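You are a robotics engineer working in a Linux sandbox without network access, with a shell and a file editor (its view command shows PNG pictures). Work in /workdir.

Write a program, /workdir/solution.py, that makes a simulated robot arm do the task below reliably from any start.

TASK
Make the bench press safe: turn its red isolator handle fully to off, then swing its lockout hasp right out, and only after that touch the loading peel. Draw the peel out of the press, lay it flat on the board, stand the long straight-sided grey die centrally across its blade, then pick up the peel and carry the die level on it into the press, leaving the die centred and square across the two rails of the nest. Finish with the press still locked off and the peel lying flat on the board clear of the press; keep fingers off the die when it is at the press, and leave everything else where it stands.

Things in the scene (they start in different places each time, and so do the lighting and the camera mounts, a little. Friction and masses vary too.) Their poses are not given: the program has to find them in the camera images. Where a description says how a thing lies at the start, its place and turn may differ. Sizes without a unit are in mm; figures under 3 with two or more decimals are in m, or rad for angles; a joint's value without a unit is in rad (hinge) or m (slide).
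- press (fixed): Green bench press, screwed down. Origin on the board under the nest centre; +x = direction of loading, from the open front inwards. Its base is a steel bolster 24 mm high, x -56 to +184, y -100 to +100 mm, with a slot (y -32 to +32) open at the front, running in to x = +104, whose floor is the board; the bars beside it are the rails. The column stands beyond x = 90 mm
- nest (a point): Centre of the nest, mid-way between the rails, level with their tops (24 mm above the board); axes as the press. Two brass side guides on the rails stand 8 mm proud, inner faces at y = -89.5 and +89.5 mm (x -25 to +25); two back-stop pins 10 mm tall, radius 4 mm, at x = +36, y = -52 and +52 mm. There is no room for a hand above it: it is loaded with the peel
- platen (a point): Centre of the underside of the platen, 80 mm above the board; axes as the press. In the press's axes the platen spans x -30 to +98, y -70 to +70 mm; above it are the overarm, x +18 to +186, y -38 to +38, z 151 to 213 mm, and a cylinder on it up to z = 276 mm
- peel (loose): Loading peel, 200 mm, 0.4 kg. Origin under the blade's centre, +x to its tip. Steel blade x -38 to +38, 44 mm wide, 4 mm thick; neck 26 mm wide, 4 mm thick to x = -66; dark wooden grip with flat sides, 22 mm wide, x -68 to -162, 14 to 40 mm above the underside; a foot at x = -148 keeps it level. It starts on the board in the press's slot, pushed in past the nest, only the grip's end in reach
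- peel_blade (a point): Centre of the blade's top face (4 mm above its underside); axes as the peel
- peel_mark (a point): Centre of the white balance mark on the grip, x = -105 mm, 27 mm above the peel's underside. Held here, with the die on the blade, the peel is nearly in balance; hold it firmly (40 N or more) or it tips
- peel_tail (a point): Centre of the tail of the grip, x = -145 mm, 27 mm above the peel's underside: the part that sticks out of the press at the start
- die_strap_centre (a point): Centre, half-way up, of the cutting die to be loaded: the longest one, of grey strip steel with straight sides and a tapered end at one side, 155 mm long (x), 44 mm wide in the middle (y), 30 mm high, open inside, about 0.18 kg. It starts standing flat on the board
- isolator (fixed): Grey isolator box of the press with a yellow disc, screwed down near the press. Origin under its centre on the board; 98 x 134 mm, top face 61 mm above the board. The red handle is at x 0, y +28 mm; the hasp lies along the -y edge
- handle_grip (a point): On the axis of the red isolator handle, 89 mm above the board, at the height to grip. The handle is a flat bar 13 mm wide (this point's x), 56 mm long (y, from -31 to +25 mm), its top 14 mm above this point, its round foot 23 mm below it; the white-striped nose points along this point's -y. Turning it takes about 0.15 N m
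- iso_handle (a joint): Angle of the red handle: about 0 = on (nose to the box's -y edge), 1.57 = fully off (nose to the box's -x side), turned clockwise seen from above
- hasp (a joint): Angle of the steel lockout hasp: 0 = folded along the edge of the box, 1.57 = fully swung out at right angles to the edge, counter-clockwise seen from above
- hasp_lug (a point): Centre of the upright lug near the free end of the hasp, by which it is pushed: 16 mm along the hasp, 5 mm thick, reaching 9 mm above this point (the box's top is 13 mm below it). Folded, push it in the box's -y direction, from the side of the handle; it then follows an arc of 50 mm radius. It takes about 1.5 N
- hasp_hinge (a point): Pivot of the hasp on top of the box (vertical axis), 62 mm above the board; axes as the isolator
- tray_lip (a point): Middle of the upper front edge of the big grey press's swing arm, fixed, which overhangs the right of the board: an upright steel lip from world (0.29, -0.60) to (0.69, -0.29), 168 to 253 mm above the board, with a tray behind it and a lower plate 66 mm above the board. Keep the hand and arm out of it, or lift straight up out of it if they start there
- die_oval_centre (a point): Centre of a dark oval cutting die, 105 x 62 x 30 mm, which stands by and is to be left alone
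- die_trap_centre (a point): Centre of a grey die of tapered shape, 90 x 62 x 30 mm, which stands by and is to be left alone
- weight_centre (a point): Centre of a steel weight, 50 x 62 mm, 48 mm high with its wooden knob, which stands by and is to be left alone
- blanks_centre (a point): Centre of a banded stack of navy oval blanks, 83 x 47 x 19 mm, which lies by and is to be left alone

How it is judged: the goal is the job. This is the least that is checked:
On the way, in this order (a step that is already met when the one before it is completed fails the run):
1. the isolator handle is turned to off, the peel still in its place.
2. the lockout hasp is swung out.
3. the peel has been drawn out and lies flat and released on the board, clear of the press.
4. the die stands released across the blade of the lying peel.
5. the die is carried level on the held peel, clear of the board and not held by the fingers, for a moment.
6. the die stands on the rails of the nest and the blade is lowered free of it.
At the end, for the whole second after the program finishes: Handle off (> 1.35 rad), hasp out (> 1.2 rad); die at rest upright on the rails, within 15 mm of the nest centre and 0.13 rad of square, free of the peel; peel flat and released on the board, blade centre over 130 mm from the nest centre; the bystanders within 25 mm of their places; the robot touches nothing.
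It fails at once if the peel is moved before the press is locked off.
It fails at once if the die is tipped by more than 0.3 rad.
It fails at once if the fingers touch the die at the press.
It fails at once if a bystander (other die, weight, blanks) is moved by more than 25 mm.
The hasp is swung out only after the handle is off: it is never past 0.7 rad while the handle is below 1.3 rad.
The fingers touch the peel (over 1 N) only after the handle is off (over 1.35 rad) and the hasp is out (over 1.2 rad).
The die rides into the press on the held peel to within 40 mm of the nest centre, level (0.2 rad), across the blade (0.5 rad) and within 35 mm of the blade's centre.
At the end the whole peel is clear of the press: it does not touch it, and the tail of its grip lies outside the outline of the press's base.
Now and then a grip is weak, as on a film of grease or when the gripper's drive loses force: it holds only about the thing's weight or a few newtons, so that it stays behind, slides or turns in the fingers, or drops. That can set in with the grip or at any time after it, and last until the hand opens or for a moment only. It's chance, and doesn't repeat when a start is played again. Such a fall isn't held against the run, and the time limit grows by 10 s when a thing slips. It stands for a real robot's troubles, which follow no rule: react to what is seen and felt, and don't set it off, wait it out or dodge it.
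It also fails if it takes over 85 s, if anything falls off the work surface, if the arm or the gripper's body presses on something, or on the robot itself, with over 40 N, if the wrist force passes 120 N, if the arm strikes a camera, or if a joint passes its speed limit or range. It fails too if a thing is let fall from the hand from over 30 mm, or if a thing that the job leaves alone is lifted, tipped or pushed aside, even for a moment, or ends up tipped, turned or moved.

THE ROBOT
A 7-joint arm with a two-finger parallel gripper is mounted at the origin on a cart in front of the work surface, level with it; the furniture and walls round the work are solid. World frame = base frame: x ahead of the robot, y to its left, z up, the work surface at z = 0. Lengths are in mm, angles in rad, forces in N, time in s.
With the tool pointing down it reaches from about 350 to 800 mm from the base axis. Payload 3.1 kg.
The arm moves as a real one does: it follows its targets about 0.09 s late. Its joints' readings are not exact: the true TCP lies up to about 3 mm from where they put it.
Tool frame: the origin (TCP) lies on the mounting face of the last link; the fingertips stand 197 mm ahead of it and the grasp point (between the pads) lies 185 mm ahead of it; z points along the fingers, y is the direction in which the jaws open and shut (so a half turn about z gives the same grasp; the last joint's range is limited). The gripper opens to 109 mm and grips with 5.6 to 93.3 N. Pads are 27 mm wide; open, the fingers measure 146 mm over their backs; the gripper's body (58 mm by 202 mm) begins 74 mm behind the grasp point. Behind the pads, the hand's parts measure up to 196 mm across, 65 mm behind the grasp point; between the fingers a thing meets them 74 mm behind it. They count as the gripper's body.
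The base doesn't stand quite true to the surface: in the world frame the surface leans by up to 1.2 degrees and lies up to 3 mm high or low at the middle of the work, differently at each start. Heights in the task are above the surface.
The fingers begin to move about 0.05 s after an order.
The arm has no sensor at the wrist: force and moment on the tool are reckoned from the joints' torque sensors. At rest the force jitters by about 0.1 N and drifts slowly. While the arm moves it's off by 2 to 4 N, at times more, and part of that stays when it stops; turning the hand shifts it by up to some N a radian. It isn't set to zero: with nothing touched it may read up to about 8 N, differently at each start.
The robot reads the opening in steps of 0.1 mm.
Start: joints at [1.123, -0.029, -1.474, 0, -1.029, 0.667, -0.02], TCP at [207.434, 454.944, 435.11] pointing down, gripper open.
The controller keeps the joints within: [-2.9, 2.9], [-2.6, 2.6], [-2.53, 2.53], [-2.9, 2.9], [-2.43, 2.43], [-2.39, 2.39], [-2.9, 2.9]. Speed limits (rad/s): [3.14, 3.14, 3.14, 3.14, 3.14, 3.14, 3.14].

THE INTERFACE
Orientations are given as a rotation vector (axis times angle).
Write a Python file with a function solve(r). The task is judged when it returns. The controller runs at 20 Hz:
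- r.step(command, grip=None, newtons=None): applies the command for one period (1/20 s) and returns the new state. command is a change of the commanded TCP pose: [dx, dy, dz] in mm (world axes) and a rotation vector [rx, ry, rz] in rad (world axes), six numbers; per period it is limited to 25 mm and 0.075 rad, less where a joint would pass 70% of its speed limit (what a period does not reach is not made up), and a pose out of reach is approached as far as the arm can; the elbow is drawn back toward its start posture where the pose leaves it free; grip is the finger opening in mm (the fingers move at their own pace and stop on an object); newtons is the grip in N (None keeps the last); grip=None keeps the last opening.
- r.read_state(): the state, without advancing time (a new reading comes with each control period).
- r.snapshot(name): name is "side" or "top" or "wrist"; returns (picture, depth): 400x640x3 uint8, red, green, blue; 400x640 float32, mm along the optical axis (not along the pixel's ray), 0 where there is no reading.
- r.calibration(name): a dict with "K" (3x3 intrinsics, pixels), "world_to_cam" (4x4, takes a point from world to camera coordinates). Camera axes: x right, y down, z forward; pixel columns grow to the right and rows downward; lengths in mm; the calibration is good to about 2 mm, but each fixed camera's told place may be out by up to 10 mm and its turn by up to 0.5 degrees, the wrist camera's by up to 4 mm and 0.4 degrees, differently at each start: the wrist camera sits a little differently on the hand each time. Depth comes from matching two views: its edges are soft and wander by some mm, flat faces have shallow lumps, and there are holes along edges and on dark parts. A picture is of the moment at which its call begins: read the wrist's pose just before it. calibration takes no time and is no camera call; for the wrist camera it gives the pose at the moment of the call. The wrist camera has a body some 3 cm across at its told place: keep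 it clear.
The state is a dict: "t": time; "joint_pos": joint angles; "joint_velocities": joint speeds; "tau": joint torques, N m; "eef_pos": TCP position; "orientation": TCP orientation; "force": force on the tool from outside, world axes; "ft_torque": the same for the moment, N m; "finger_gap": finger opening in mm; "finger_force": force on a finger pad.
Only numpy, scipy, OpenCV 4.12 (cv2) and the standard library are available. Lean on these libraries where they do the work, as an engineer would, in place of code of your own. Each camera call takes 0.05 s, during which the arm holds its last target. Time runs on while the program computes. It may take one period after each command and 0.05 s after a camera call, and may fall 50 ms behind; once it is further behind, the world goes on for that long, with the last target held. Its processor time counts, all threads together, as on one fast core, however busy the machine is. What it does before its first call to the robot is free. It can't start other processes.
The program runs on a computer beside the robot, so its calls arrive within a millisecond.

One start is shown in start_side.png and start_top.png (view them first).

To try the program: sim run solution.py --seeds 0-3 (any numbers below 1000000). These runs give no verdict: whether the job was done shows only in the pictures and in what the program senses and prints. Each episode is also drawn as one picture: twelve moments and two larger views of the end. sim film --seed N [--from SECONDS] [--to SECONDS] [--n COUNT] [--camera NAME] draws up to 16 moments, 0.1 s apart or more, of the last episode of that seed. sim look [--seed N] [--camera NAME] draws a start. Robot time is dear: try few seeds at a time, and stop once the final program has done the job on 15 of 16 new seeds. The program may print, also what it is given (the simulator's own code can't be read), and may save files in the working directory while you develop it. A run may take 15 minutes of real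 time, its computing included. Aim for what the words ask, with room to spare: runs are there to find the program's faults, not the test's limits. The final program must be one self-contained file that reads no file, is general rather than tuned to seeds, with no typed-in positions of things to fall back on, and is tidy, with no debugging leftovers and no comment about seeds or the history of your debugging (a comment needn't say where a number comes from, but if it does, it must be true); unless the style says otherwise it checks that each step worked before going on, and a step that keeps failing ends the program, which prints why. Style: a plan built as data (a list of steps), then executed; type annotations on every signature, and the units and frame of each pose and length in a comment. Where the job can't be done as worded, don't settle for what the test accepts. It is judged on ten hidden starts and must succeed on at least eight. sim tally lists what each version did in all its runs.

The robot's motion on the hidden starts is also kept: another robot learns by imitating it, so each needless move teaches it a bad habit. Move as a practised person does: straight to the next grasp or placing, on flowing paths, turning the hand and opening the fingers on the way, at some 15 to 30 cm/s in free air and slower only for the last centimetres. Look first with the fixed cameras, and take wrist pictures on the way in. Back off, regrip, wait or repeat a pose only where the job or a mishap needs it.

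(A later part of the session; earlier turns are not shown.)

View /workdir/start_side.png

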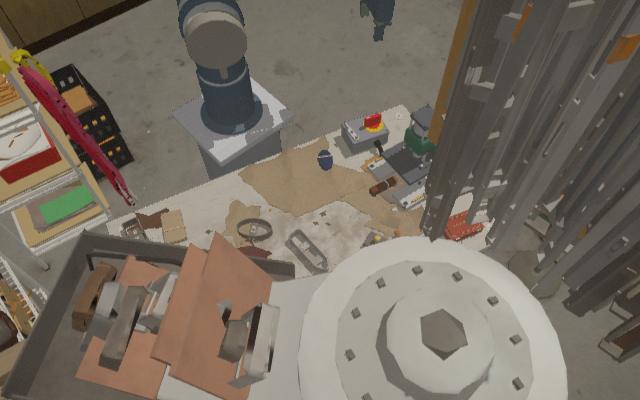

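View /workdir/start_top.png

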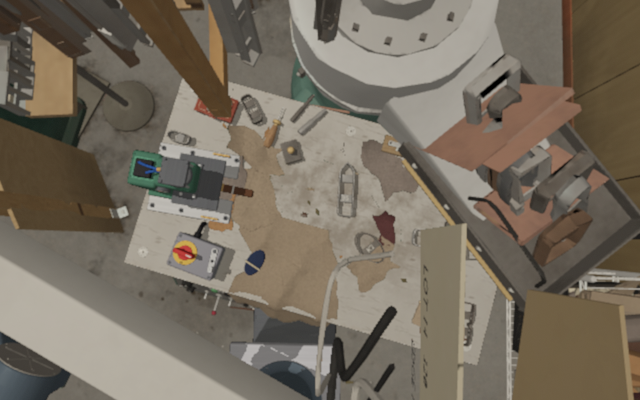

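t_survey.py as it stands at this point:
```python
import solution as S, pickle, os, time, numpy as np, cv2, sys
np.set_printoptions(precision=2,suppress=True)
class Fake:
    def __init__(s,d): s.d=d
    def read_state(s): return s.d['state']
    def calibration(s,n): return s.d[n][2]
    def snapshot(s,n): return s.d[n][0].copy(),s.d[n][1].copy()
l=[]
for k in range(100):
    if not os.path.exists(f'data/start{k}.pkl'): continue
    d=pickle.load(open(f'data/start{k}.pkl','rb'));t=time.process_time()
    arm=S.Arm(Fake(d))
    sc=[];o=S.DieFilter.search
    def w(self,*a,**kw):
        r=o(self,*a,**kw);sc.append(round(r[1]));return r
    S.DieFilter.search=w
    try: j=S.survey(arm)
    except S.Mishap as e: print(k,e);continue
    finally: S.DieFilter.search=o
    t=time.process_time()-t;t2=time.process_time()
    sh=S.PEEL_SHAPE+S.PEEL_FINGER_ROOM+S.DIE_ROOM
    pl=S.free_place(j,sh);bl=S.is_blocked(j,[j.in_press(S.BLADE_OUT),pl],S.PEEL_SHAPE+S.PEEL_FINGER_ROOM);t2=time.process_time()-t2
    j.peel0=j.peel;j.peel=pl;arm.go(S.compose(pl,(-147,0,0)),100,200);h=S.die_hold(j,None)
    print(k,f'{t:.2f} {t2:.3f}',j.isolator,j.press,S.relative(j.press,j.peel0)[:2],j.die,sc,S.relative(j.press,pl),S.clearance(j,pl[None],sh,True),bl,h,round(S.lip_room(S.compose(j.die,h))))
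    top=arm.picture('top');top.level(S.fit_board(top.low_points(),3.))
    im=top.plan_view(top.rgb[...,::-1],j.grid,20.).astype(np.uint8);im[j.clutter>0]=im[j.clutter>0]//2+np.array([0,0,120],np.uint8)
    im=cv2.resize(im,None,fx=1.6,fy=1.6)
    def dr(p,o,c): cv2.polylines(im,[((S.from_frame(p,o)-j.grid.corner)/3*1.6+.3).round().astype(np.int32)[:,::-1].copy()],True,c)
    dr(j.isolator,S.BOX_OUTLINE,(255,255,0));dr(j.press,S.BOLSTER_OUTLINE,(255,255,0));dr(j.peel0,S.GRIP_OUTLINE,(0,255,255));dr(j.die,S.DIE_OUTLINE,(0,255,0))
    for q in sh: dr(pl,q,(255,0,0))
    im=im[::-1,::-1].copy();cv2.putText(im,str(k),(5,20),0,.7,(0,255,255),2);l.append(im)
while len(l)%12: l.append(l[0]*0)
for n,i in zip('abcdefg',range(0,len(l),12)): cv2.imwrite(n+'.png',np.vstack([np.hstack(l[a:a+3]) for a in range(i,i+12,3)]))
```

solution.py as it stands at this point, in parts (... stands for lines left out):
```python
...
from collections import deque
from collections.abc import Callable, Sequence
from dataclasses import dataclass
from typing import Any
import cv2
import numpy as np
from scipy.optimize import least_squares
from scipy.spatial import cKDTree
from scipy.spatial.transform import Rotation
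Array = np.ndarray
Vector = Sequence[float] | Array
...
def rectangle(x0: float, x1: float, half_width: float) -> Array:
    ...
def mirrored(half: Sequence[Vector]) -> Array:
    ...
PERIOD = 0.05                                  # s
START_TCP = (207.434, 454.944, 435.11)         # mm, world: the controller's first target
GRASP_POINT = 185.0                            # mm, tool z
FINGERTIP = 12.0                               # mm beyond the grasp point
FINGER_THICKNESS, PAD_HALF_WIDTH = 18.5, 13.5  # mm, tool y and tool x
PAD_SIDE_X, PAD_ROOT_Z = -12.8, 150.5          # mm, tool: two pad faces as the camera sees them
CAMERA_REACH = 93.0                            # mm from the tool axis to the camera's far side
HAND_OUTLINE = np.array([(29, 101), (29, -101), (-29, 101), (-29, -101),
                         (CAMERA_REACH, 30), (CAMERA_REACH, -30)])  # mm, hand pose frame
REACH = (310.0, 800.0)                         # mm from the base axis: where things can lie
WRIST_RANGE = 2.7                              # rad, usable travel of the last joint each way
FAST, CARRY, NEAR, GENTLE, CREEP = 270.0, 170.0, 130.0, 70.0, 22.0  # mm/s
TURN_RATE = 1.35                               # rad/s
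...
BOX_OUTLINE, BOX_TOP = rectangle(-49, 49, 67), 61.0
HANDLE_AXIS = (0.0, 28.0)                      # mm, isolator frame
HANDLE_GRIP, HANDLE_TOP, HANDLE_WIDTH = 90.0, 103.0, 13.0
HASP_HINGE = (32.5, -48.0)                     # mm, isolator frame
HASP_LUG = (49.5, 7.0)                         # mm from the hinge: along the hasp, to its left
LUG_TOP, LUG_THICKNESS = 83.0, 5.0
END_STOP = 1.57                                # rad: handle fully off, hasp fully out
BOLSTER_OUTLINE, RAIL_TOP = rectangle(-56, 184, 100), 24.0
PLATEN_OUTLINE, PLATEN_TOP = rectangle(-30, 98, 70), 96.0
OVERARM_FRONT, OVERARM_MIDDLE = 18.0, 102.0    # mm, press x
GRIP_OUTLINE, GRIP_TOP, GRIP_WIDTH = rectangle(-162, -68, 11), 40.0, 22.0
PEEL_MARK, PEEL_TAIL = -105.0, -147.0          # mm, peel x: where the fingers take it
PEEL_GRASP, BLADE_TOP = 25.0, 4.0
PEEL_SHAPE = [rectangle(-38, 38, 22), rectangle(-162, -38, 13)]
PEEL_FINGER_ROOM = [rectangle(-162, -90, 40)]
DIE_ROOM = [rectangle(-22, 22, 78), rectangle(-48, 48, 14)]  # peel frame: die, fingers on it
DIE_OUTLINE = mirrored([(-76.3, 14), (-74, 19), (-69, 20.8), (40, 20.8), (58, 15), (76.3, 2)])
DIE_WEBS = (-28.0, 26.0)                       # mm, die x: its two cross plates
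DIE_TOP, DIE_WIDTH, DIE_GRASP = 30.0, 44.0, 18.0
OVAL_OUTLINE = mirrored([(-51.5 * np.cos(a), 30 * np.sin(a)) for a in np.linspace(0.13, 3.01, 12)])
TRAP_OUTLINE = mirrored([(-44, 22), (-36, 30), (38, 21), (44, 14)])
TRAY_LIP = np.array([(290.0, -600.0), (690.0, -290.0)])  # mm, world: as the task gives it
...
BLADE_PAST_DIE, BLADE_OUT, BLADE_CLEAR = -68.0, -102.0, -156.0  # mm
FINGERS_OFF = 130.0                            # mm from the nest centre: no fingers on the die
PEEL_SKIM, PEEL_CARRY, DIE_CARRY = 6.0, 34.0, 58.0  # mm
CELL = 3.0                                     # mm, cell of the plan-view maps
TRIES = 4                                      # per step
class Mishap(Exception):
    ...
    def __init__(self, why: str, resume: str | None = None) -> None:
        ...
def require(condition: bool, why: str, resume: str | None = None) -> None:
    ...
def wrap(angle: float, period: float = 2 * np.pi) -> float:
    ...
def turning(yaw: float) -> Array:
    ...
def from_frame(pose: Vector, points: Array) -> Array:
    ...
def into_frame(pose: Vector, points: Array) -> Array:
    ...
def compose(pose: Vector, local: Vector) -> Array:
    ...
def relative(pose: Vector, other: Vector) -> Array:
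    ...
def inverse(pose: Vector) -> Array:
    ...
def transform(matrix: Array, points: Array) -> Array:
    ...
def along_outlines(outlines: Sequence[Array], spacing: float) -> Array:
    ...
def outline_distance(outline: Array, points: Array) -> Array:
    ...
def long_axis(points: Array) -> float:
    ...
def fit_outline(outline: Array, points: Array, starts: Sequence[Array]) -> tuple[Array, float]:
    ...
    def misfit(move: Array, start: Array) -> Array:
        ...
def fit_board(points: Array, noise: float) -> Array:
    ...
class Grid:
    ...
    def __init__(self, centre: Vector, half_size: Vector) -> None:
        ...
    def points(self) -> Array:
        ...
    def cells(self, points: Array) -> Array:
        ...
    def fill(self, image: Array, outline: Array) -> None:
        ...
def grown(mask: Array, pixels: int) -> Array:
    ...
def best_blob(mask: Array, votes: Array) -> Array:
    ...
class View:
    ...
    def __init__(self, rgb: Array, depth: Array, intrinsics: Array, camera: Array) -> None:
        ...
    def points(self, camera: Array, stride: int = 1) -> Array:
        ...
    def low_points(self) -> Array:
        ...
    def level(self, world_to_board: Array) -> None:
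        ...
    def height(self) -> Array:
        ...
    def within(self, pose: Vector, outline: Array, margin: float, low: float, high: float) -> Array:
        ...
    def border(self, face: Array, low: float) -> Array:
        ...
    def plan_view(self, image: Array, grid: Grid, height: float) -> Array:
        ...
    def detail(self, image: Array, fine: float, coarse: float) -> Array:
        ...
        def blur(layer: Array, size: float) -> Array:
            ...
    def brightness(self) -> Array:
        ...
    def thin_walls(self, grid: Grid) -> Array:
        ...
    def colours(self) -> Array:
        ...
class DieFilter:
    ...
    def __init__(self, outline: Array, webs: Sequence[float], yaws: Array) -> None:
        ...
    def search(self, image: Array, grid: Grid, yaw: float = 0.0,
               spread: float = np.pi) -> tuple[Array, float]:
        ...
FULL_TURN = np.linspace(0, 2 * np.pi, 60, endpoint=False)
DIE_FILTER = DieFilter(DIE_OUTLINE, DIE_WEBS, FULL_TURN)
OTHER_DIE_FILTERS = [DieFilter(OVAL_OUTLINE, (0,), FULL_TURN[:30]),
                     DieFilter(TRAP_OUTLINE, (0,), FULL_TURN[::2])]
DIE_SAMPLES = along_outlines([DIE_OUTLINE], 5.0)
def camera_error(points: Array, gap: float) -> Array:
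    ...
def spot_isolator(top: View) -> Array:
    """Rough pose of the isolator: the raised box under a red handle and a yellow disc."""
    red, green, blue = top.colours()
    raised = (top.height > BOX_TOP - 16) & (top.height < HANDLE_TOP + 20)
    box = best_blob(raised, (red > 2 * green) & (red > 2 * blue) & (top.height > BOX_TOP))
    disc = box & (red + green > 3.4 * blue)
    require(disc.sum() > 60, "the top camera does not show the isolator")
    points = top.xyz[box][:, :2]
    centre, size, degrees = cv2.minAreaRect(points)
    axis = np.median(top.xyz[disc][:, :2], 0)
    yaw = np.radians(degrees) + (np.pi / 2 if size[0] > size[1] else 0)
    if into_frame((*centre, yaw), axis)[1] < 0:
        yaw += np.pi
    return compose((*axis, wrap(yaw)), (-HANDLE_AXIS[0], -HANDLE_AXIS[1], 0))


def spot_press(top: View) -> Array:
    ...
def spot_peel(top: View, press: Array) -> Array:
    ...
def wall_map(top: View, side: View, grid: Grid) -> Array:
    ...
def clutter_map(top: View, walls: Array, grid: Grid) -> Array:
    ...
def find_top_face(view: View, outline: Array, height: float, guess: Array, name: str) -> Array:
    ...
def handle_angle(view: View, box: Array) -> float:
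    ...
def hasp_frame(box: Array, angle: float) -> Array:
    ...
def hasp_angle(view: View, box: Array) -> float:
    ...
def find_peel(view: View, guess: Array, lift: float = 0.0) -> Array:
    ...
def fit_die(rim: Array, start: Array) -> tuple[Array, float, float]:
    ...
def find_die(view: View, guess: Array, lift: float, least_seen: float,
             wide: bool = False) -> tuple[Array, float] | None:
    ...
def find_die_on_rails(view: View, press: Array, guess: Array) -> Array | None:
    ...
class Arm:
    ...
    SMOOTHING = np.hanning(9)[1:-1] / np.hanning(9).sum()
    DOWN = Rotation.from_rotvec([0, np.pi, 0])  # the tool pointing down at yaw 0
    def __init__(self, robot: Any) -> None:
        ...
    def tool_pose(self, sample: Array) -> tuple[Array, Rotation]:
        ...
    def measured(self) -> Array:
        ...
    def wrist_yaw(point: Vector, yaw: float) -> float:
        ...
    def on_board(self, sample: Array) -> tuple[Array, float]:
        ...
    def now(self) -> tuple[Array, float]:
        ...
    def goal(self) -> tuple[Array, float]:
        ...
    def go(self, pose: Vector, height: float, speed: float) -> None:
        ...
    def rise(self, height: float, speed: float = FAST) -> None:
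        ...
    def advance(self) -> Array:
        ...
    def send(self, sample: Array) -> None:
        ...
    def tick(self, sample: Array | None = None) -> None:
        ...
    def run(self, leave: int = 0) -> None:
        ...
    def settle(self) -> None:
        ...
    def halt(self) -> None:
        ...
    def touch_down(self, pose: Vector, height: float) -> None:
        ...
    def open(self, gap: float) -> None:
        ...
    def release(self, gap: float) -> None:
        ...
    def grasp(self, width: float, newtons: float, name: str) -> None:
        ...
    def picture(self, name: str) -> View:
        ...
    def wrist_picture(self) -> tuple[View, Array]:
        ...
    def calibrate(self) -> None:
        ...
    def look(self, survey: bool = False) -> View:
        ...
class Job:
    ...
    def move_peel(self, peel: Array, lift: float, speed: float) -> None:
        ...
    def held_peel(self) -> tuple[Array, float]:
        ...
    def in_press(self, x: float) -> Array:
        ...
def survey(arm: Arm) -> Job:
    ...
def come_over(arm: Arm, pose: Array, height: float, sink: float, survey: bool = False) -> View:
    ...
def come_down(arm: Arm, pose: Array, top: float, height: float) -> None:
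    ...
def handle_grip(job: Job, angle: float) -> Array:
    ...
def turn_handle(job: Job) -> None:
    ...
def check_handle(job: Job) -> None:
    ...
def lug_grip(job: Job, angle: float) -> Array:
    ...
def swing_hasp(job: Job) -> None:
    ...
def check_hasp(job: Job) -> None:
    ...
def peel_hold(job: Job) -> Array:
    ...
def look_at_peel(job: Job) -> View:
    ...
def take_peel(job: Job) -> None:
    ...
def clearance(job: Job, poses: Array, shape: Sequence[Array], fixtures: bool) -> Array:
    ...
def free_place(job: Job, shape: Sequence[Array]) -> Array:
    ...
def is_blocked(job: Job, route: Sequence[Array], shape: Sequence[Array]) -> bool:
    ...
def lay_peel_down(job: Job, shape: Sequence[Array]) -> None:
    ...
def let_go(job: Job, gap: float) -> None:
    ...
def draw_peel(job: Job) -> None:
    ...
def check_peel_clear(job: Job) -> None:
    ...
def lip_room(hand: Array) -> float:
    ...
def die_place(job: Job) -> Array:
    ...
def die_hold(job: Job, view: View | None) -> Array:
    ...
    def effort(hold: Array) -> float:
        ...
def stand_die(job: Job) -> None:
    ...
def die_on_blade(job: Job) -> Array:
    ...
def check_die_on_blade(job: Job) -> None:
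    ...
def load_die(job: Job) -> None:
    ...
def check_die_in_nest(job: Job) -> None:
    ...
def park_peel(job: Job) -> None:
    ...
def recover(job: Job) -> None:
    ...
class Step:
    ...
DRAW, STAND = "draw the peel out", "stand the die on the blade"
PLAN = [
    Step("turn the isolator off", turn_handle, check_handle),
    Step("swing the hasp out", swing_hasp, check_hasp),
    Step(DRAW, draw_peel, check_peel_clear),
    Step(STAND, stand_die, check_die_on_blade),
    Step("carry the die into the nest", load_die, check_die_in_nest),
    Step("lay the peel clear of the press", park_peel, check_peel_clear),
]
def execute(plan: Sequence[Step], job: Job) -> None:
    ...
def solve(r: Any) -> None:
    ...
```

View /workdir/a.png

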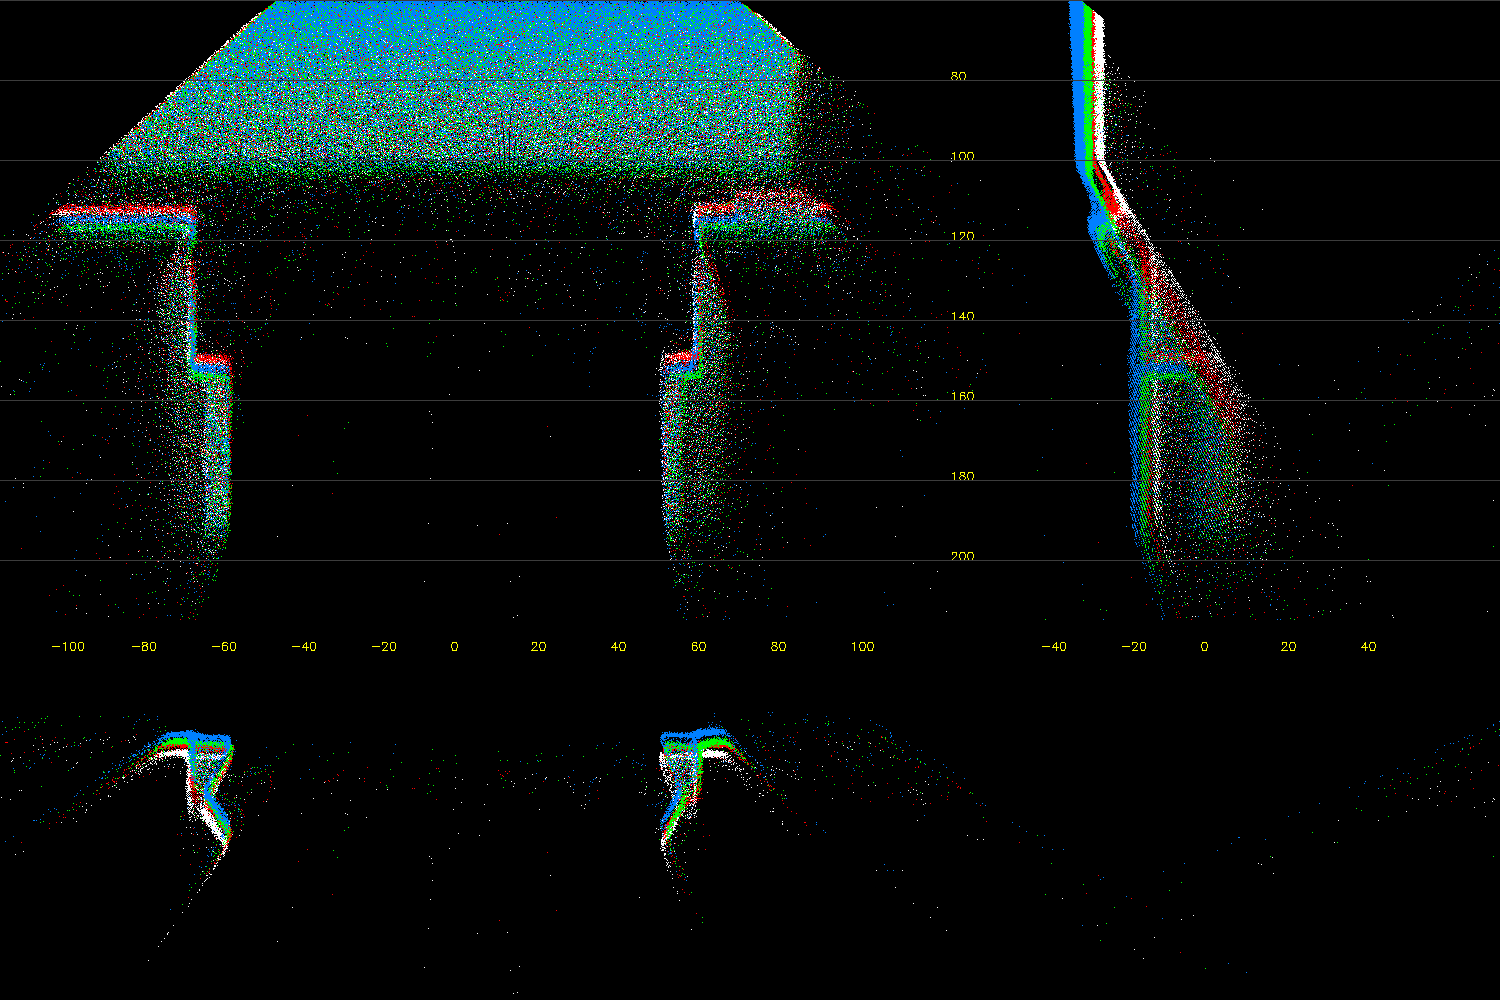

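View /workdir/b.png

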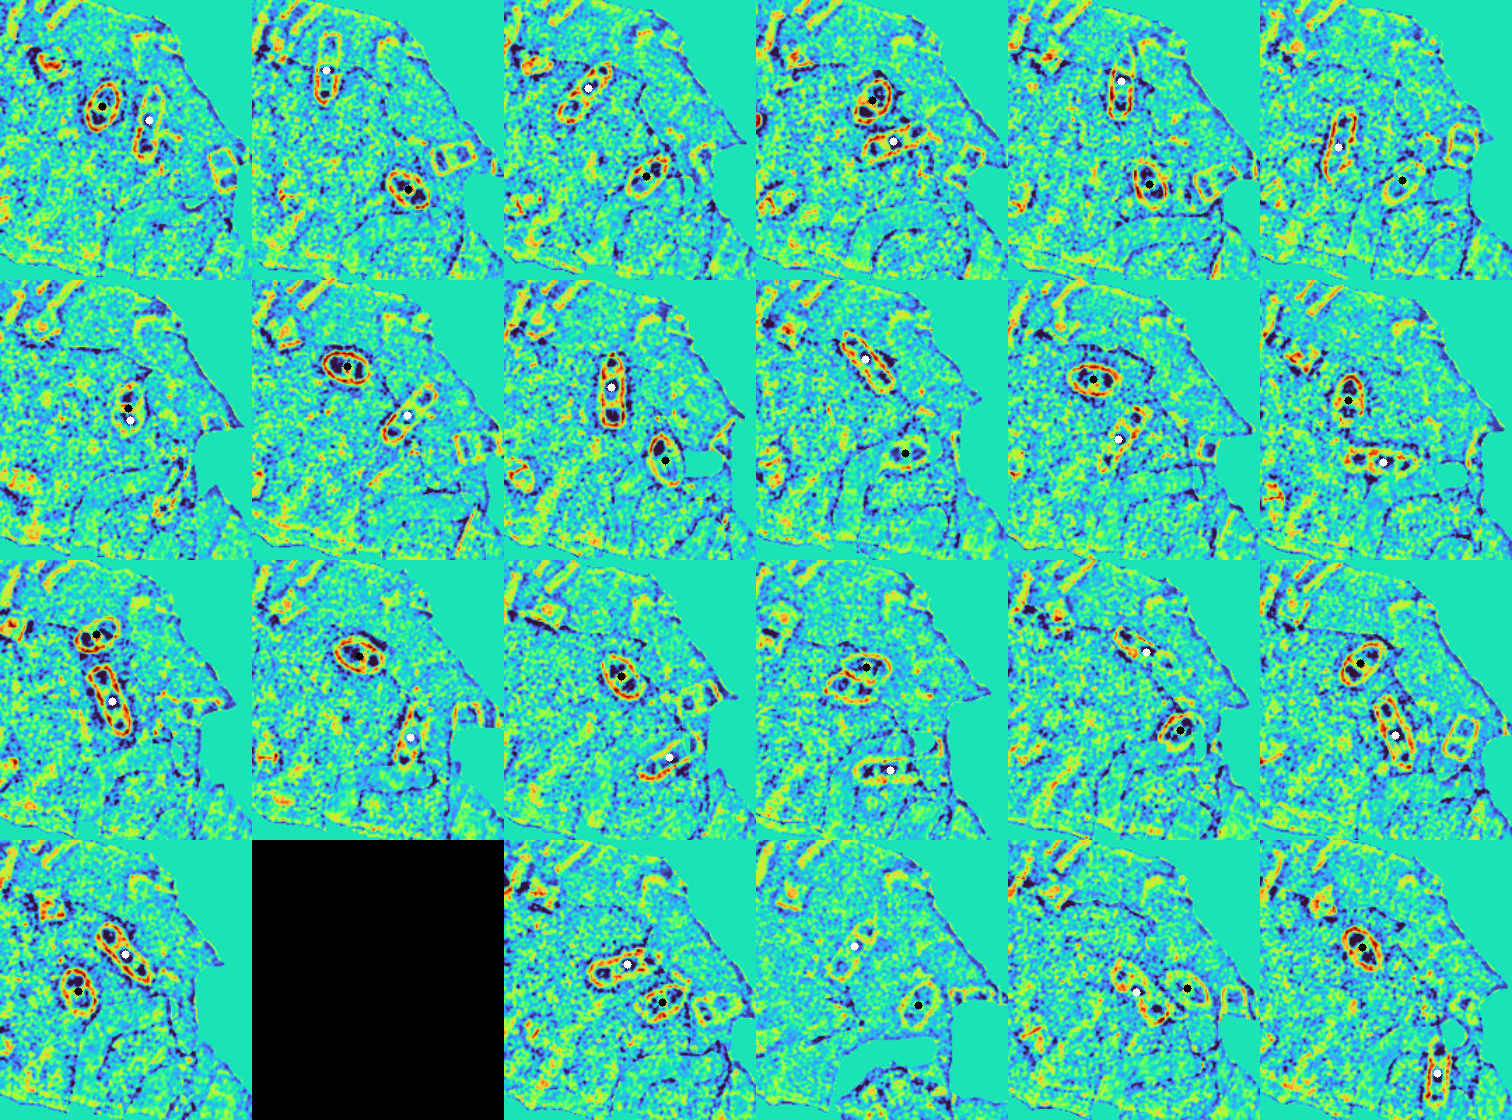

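```bash
cd /workdir; python3 - <<'E'
import pickle,solution as S,numpy as np
d=pickle.load(open('data/start0.pkl','rb'));print(d['top'][1].dtype)
v=S.View(d['top'][0],d['top'][1],d['top'][2]['K'],np.linalg.inv(d['top'][2]['world_to_cam']));v.level(S.fit_board(v.low_points(),3.));print(v.xyz.dtype,v.xyz.shape)
r,g,b=v.colours();raised=(v.height>45)&(v.height<123)
box=S.best_blob(raised,(r>2*g)&(r>2*b)&(v.height>61));print(box.sum(),v.xyz[box][:,:2].shape,v.xyz[box][:,:2].flags,v.xyz[box].mean(0))
import cv2
print(cv2.minAreaRect(np.ascontiguousarray(v.xyz[box][:,:2])))
E
```

```text
float32
float32 (400, 640, 3)
1547 (1547, 2)   C_CONTIGUOUS : False
  F_CONTIGUOUS : False
  OWNDATA : False
  WRITEABLE : True
  ALIGNED : True
  WRITEBACKIFCOPY : False
 [396.64197  259.7635    63.326427]
((396.05419921875, 262.94775390625), (136.06378173828125, 97.74665832519531), 62.49372100830078)
```

```bash
cd /workdir; python3 - <<'E'
import pickle,solution as S,numpy as np,os
for k in range(24):
  if not os.path.exists(f'data/start{k}.pkl'): continue
  d=pickle.load(open(f'data/start{k}.pkl','rb'))
  v=S.View(d['top'][0],d['top'][1],d['top'][2]['K'],np.linalg.inv(d['top'][2]['world_to_cam']));v.level(S.fit_board(v.low_points(),3.))
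  r,g,b=v.colours();raised=(v.height>45)&(v.height<123)
  box=S.best_blob(raised,(r>2*g)&(r>2*b)&(v.height>61));print(k,box.sum(),v.xyz[box].mean(0),(box&(r+g>3.4*b)).sum())
E
sed -i 's/cv2.minAreaRect(points)/cv2.minAreaRect(points.copy())/' solution.py; python3 t_survey.py
```

```text
0 1547 [396.64197  259.7635    63.326427] 432
1 1600 [369.24298 202.55788  61.30619] 424
2 1354 [383.33328  246.47824   62.808525] 403
3 1500 [368.75955 216.34767  64.11021] 398
4 1483 [404.8771 280.2373  63.5566] 405
5 1500 [374.458   221.63014  64.23046] 406
6 1485 [393.0717  239.6275   64.18137] 388
7 1610 [397.32938  276.00137   63.628014] 445
8 1513 [375.22882 217.34625  62.51219] 408
9 1521 [383.2853   212.37975   63.576084] 404
10 1395 [400.9354   243.72841   63.987885] 397
11 1505 [362.14294  282.41486   63.813877] 444
12 1462 [377.0198  298.031    63.60946] 414
13 1554 [363.98434 230.42882  63.54716] 411
14 1552 [380.56284 284.78284  62.36679] 423
15 1529 [382.84982 286.9805   63.38692] 396
16 1521 [375.68454 215.60245  62.63178] 376
17 1569 [404.49176 242.74852  64.05558] 437
18 1489 [397.1079   277.58533   62.960705] 417
20 1458 [373.50055  224.74411   63.052925] 436
21 1493 [412.20932 295.01105  61.49741] 388
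22 1528 [375.97177 190.36296  62.39869] 395
23 1672 [404.3476  265.8414   66.09465] 439
0 0.84 0.009 [397.33 258.19  -0.48] [594.18 210.69   1.36] [ 48.56 -12.64] [ 563.   -240.      6.07] [52, 69, 33] [-156.    -0.    -0.3] [30.56] False [-3  0  0] 29
1 0.85 0.011 [373.19 203.09   0.32] [576.22 213.07   1.67] [43.27 -4.23] [671.   -81.     3.04] [50, 52, 42] [-156.    15.    -0.5] [27.59] True [-3.    0.    3.14] 82
2 0.85 0.009 [385.3  245.32  -0.29] [585.18 213.4    1.57] [46.95 17.19] [ 632.   -102.      5.55] [59, 39, 20] [-156.    45.    -0.4] [29.36] True [-3  0  0] 90
3 0.86 0.010 [373.85 216.43   0.02] [566.11 199.08   1.61] [37.15  3.33] [ 518.   -216.      1.99] [62, 59, 28] [-156.    -0.    -0.5] [30.56] False [-3.    0.    3.14] 63
4 0.86 0.009 [410.84 279.42  -0.14] [610.15 223.31   1.49] [50.63 11.21] [ 647.   -165.      6.18] [73, 64, 38] [-156.    0.    0.] [25.78] False [-3  0  0] 34
5 0.84 0.009 [372.41 224.84   0.26] [580.83 226.47   1.78] [43.91 19.47] [503.   -93.     2.93] [67, 40, 26] [-171.    30.     0.2] [24.59] False [-3.    0.    3.14] 178
6 0.83 0.009 [394.71 237.88   0.1 ] [590.01 209.45   1.53] [55.5   2.42] [ 383.   -288.      2.72] [58, 64, 17] [-156.   -0.    0.] [35.95] False [-3.    0.    3.14] 91
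7 0.83 0.009 [399.88 277.87  -0.24] [598.21 236.01   1.56] [42.15  6.29] [ 530.   -255.      2.41] [54, 68, 31] [-156.    30.    -0.1] [28.17] False [-3.    0.    3.14] 26
8 0.80 0.009 [379.76 217.3   -0.03] [586.26 236.54   1.71] [50.14 10.88] [ 590. -153.    0.] [72, 48, 21] [-156.   15.    0.] [25.77] False [-3  0  0] 74
9 0.82 0.009 [386.17 210.38   0.09] [588.52 208.54   1.67] [49.2   7.31] [ 650.   -156.      0.73] [65, 33, 14] [-156.   30.    0.] [25.2] False [-3  0  0] 27
10 0.83 0.008 [405.5  245.44  -0.15] [616.91 208.84   1.5 ] [49.35  1.87] [ 479.   -156.      2.51] [59, 61, 21] [-156.    -0.    -0.7] [29.98] True [-3.    0.    3.14] 135
11 0.83 0.009 [360.45 281.31  -0.18] [550.71 219.72   1.31] [ 41.34 -10.35] [ 431.   -189.      4.61] [43, 59, 17] [-156.   -30.    -0.3] [21.58] False [-3.    0.    3.14] 150
12 0.74 0.006 [376.54 298.75  -0.09] [580.6  243.01   1.46] [45.65  3.49] [ 518.   -159.      3.56] [53, 43, 25] [-156.   15.    0.] [36.] False [-3.    0.    3.14] 103
13 0.58 0.006 [365.53 229.75   0.13] [581.37 219.53   1.7 ] [36.22 12.04] [ 443.   -264.      2.83] [55, 47, 21] [-156.    15.    -0.5] [35.99] False [-3.    0.    3.14] 76
14 0.60 0.008 [380.98 282.21  -0.14] [590.25 245.06   1.63] [45.59 12.05] [ 395.   -273.      2.09] [50, 55, 33] [-156.   30.    0.] [37.77] False [3 0 0] 155
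15 0.61 0.006 [387.56 286.77  -0.08] [591.78 248.69   1.38] [43.43 -3.94] [ 419.   -240.      1.57] [50, 61, 17] [-156.   -0.    0.] [41.35] False [-3  0  0] 118
16 0.63 0.008 [380.81 215.61   0.04] [589.15 207.6    1.55] [46.16 -2.72] [ 623.   -216.      4.19] [69, 48, 15] [-156.   -0.    0.] [36.57] False [-33.     0.     3.14] 8
17 0.60 0.007 [405.87 242.36  -0.01] [599.85 207.98   1.56] [41.29  3.32] [ 446.   -213.      3.56] [59, 61, 44] [-156.    15.    -0.6] [32.37] True [-3.    0.    3.14] 105
18 0.61 0.008 [395.43 277.82  -0.13] [585.87 236.2    1.35] [53.64 -9.92] [ 578.   -189.      3.87] [76, 56, 15] [-156.     0.    -0.7] [31.79] True [-3.    0.    3.14] 46
20 0.65 0.009 [375.62 224.71  -0.02] [576.34 208.25   1.61] [42.49 -2.07] [ 554.   -183.      5.03] [60, 51, 24] [-156.     0.     0.2] [29.36] False [-3.    0.    3.14] 109
21 0.67 0.007 [416.11 294.51  -0.05] [609.91 225.66   1.36] [55.25 -1.69] [ 596.   -135.      5.65] [77, 60, 19] [-156.     0.    -0.5] [31.79] True [-3  0  0] 85
22 0.62 0.007 [379.12 190.6   -0.19] [573.47 197.22   1.59] [55.13 -8.02] [ 494.   -198.      0.73] [56, 36, 27] [-156.     0.     0.2] [31.79] False [-3  0  0] 90
23 0.61 0.007 [406.29 267.7   -0.2 ] [594.79 219.99   1.42] [47.37 -3.89] [ 323.   -306.      3.04] [46, 53, 16] [-156.    -0.    -0.2] [28.17] False [-3.    0.    3.14] 117
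```

View /workdir/a.png

View /workdir/b.png

```bash
cd /workdir; cat > t_wr.py <<'E'
import solution as S, pickle, time, numpy as np
np.set_printoptions(precision=3,suppress=True)
log,pics=pickle.load(open('data/ex1.pkl','rb'))
W=[p for p in pics if p[0]=='wrist']
class Fake:
    k=0
    def read_state(s): return W[s.k][4]
    def calibration(s,n): return W[s.k][3]
    def snapshot(s,n): return W[s.k][1].copy(),W[s.k][2].copy()
    def step(s,*a): return s.read_state()
f=Fake();arm=S.Arm(f);arm.calibrate();print(arm.camera_error,arm.measured(),arm.sent)
print(arm.tool_pose(arm.measured())[1].as_rotvec(),f.read_state()['orientation'])
arm.force_limit=1e9
box=np.array([385,245,-.29]);press=np.array([585,213,1.45]);peel=S.compose(press,(47,0,0));die=np.array([632,-102,5.55])
def T(n,fn):
    t=time.process_time()
    try: r=fn()
    except S.Mishap as e: r=str(e)
    print('  ',n,r,f'{(time.process_time()-t)*1e3:.0f}ms');return r
for k in range(2,11):
    f.k=k;print(k);v=T('look',lambda:arm.look(True));print('  ',arm.world_to_board[2])
    if k<8:
        b=T('box',lambda:S.find_top_face(v,S.BOX_OUTLINE,61,box,'box'))
        if not isinstance(b,str):
            print('   top',np.median(v.height[v.within(b,S.BOX_OUTLINE,0,55,66)]))
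            T('handle',lambda:S.handle_angle(v,b));T('hasp',lambda:S.hasp_angle(v,b))
            m=v.within(b,S.BOX_OUTLINE,10,72,87);q=S.into_frame(b,v.xyz[m][:,:2]);q=q[q[:,1]<-30]
            if len(q): print('   lug',np.percentile(q,[3,50,97],axis=0).T.ravel())
            m=v.within(b,S.BOX_OUTLINE,10,99,110);q=S.into_frame(b,v.xyz[m][:,:2])
            if len(q): print('   bar',np.percentile(q,[1,50,99],axis=0).T.ravel(),np.median(v.height[m]))
            g=S.Grid((0,0),(10,10));r,gg,bb=v.colours()
            m=v.within(b,S.BOX_OUTLINE,0,62,72)&(r<150)&(bb>r)&(r>90);q=S.into_frame(b,v.xyz[m][:,:2]);q=q[np.hypot(*(q-(32.5,-48)).T)<7]
            if len(q): print('   hinge',q.mean(0),len(q))
    if k in(5,6,7,8,9):
        p=T('platen',lambda:S.find_top_face(v,S.PLATEN_OUTLINE,96,press,'pl'))
        m=v.within(press,S.PLATEN_OUTLINE,0,88,100);print('   platen top',np.median(v.height[m]) if m.any() else 0, 'rails',np.median(v.height[v.within(press,S.BOLSTER_OUTLINE,0,18,30)]))
        T('peel',lambda:S.find_peel(v,peel))
    if k>7: T('die',lambda:S.find_die(v,die,0,.1));T('diew',lambda:S.find_die(v,die,0,.1,True))
E
python3 t_wr.py
```

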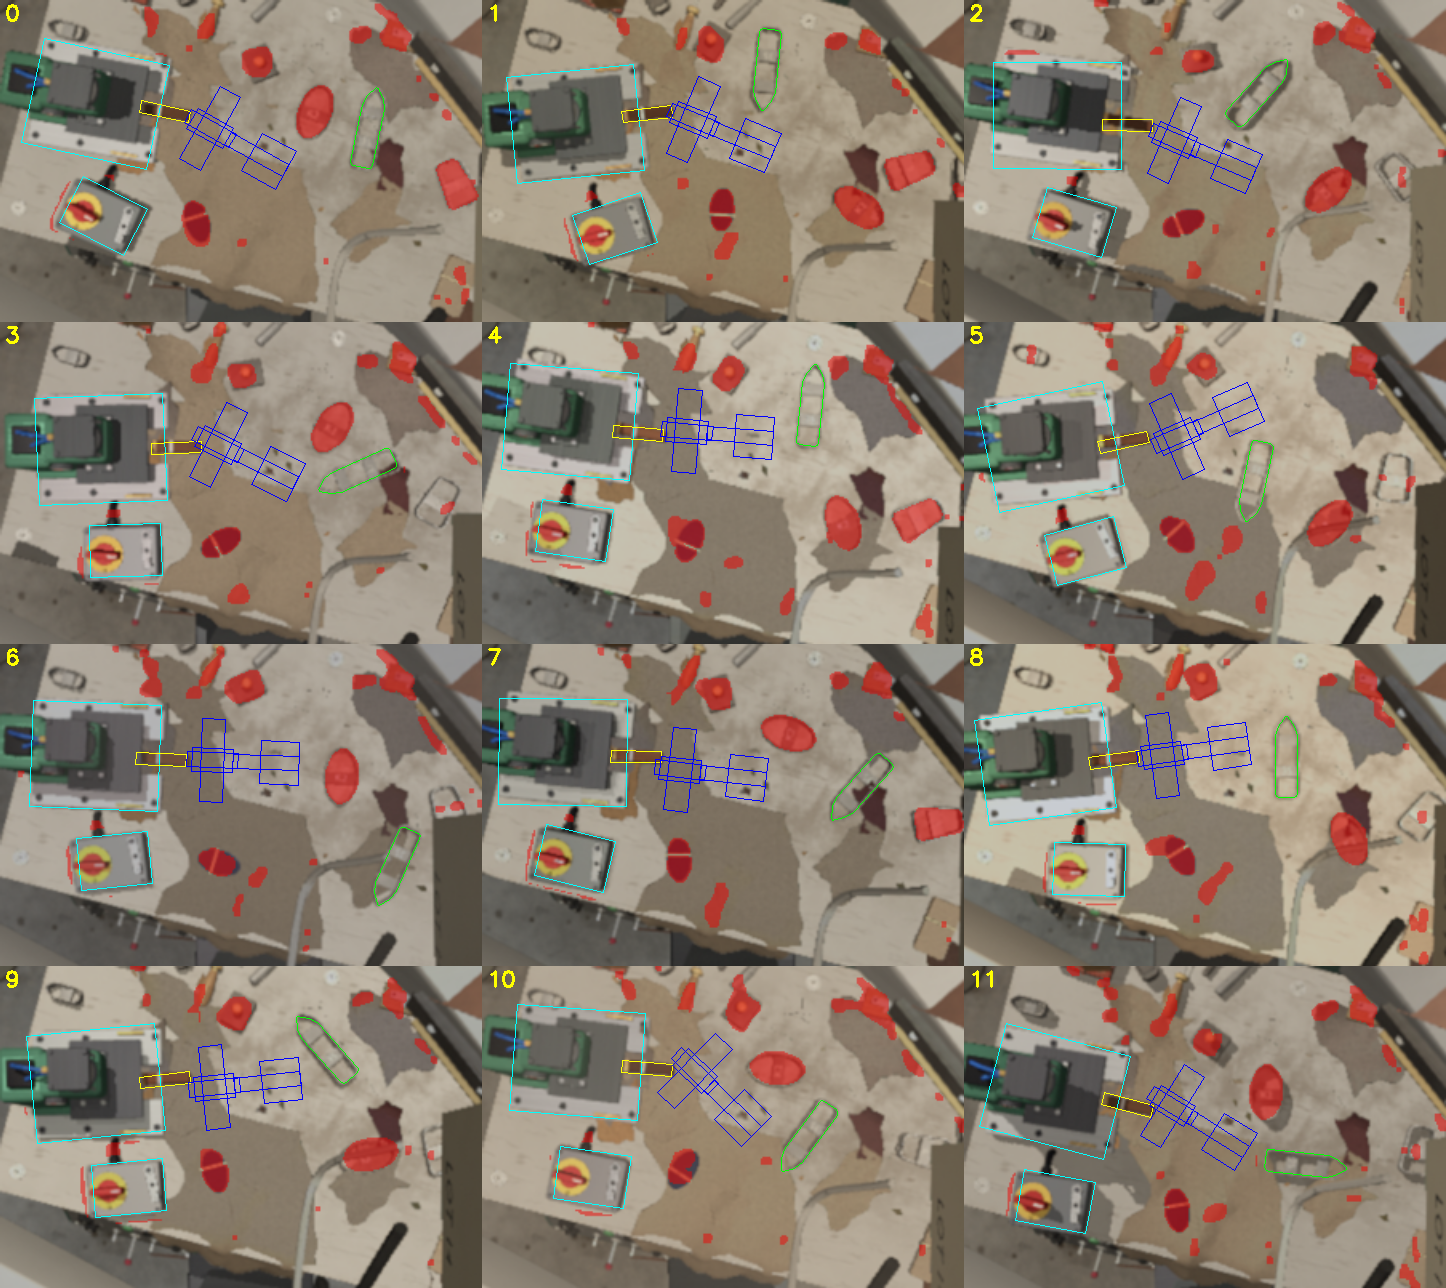

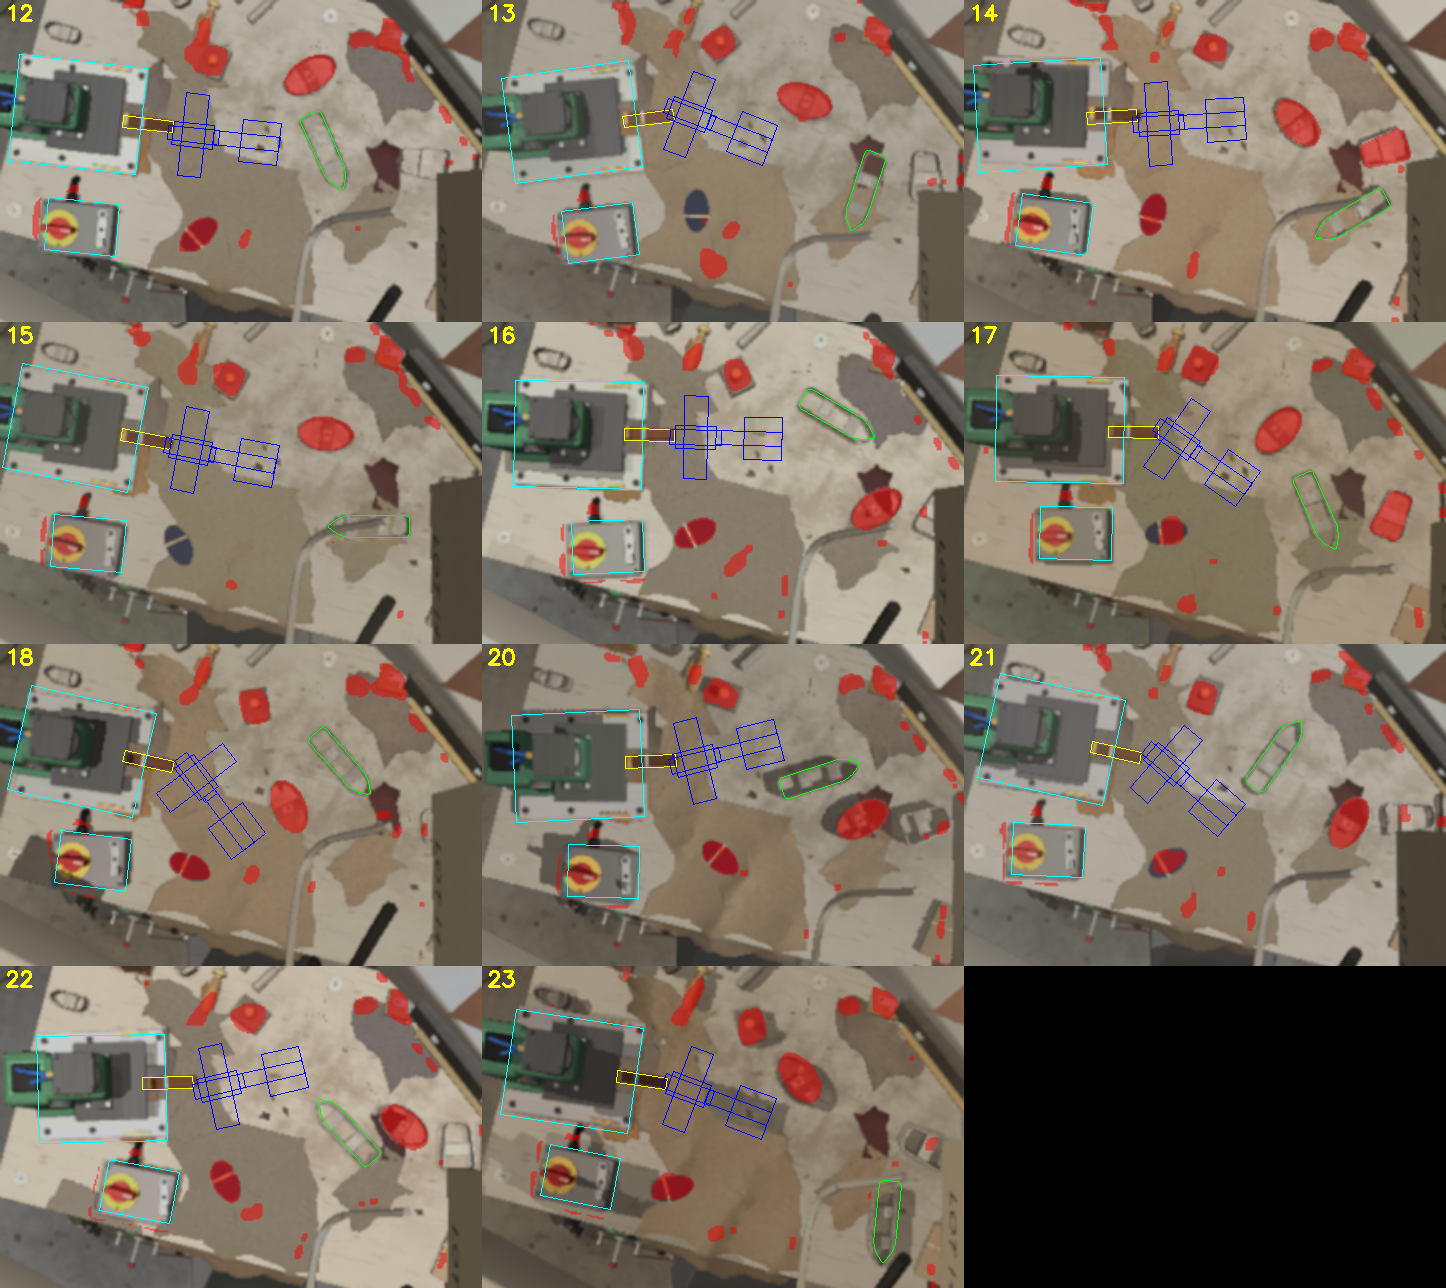

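```text
[ 2.946 -1.219  0.958] [203.726 448.763 239.951   1.143  -0.02    0.011] [207.434 454.944 250.11    1.143   0.      0.   ]
[ 1.689 -2.625  0.016] [ 1.689 -2.626  0.016]
2
   look <solution.View object at 0x7f9ad331ad50> 9ms
   [-0.007 -0.011  1.     2.431]
   box [373.188 239.947  -0.296] 14ms
   top 61.12506
   handle 0.08730358820146744 2ms
   hasp 0.025621243014977424 2ms
   lug [-25.191 -19.33  -11.742 -59.924 -56.467 -54.519]
   bar [-7.574 -1.316  6.827 11.271 33.13  52.475] 102.496735
3
   look <solution.View object at 0x7f9ad331ae90> 10ms
   [-0.007 -0.011  1.     2.579]
   box [369.78  240.533  -0.323] 10ms
   top 61.12227
   handle 0.08496682017405255 2ms
   hasp the wrist camera does not show the hasp's lug 2ms
   bar [-4.332  1.187  9.794 13.333 35.115 53.888] 102.5219
4
   look <solution.View object at 0x7f9af73a76f0> 8ms
   [-0.006 -0.005  1.     0.475]
   box the box does not look as it should 14ms
5
   look <solution.View object at 0x7f9ad2dd5810> 10ms
   [-0.008 -0.008  1.     2.49 ]
   box [374.028 243.068  -0.325] 12ms
   top 61.046806
   handle 0.09569071928795991 3ms
   hasp 0.11206914296838161 3ms
   lug [-23.664 -17.385  -7.269 -64.126 -60.736 -58.557]
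   bar [-8.649 -2.636  5.879 -3.03  24.304 48.923] 102.58229
   platen [576.534 205.161   1.466] 14ms
   platen top 0 rails 23.770569
   peel [579.911 252.644   1.409] 16ms
6
   look <solution.View object at 0x7f9ad334d370> 13ms
   [-0.005 -0.011  1.     2.189]
   box [373.206 245.791  -0.323] 16ms
   top 60.70984
   handle 0.13271049207124763 4ms
   hasp 0.16512281065216677 3ms
   lug [-24.19  -11.414  -6.804 -65.223 -62.112 -59.297]
   bar [-6.555  1.472  6.209 -5.053  6.693 18.727] 102.17122
   platen [577.906 202.639   1.427] 16ms
   platen top 97.65393 rails 23.801544
   peel [585.641 253.334   1.368] 14ms
7
   look <solution.View object at 0x7f9ad331d480> 10ms
   [-0.005 -0.012  1.     2.508]
   box [373.583 245.483  -0.32 ] 16ms
   top 60.801155
   handle 0.41739897106209867 3ms
   hasp 0.13321578487606883 2ms
   lug [-24.629 -12.463  -6.815 -64.152 -60.905 -59.055]
   bar [-7.529  1.246  5.465 -4.702  3.01  11.693] 102.1745
   platen [577.247 202.677   1.422] 16ms
   platen top 97.68034 rails 23.886765
   peel [582.492 231.927   1.346] 16ms
8
   look <solution.View object at 0x7f9af7261370> 13ms
   [-0.005 -0.013  1.     2.799]
   platen the wrist camera does not show the pl 2ms
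   platen top 0 rails 23.751556
   peel [586.43  250.715   1.355] 14ms
   die (array([ 617.76 , -102.67 ,    5.594]), -4.137948989868164) 28ms
   diew (array([ 617.76 , -102.67 ,    5.594]), -4.137948989868164) 148ms
9
   look <solution.View object at 0x7f9ad2e9c450> 14ms
   [-0.004 -0.013  1.     2.4  ]
   platen the wrist camera does not show the pl 3ms
   platen top 0 rails 23.082878
   peel [581.796 251.678   1.397] 15ms
   die (array([ 618.941, -103.231,    5.592]), -2.2469234466552734) 33ms
   diew (array([ 618.941, -103.231,    5.592]), -2.2469234466552734) 144ms
10
   look <solution.View object at 0x7f9ad2e9c550> 15ms
   [-0.003 -0.013  1.     1.997]
   die (array([ 618.998, -104.644,    5.593]), -1.9648189544677734) 30ms
   diew (array([ 618.998, -104.644,    5.593]), -1.9648189544677734) 144ms
```

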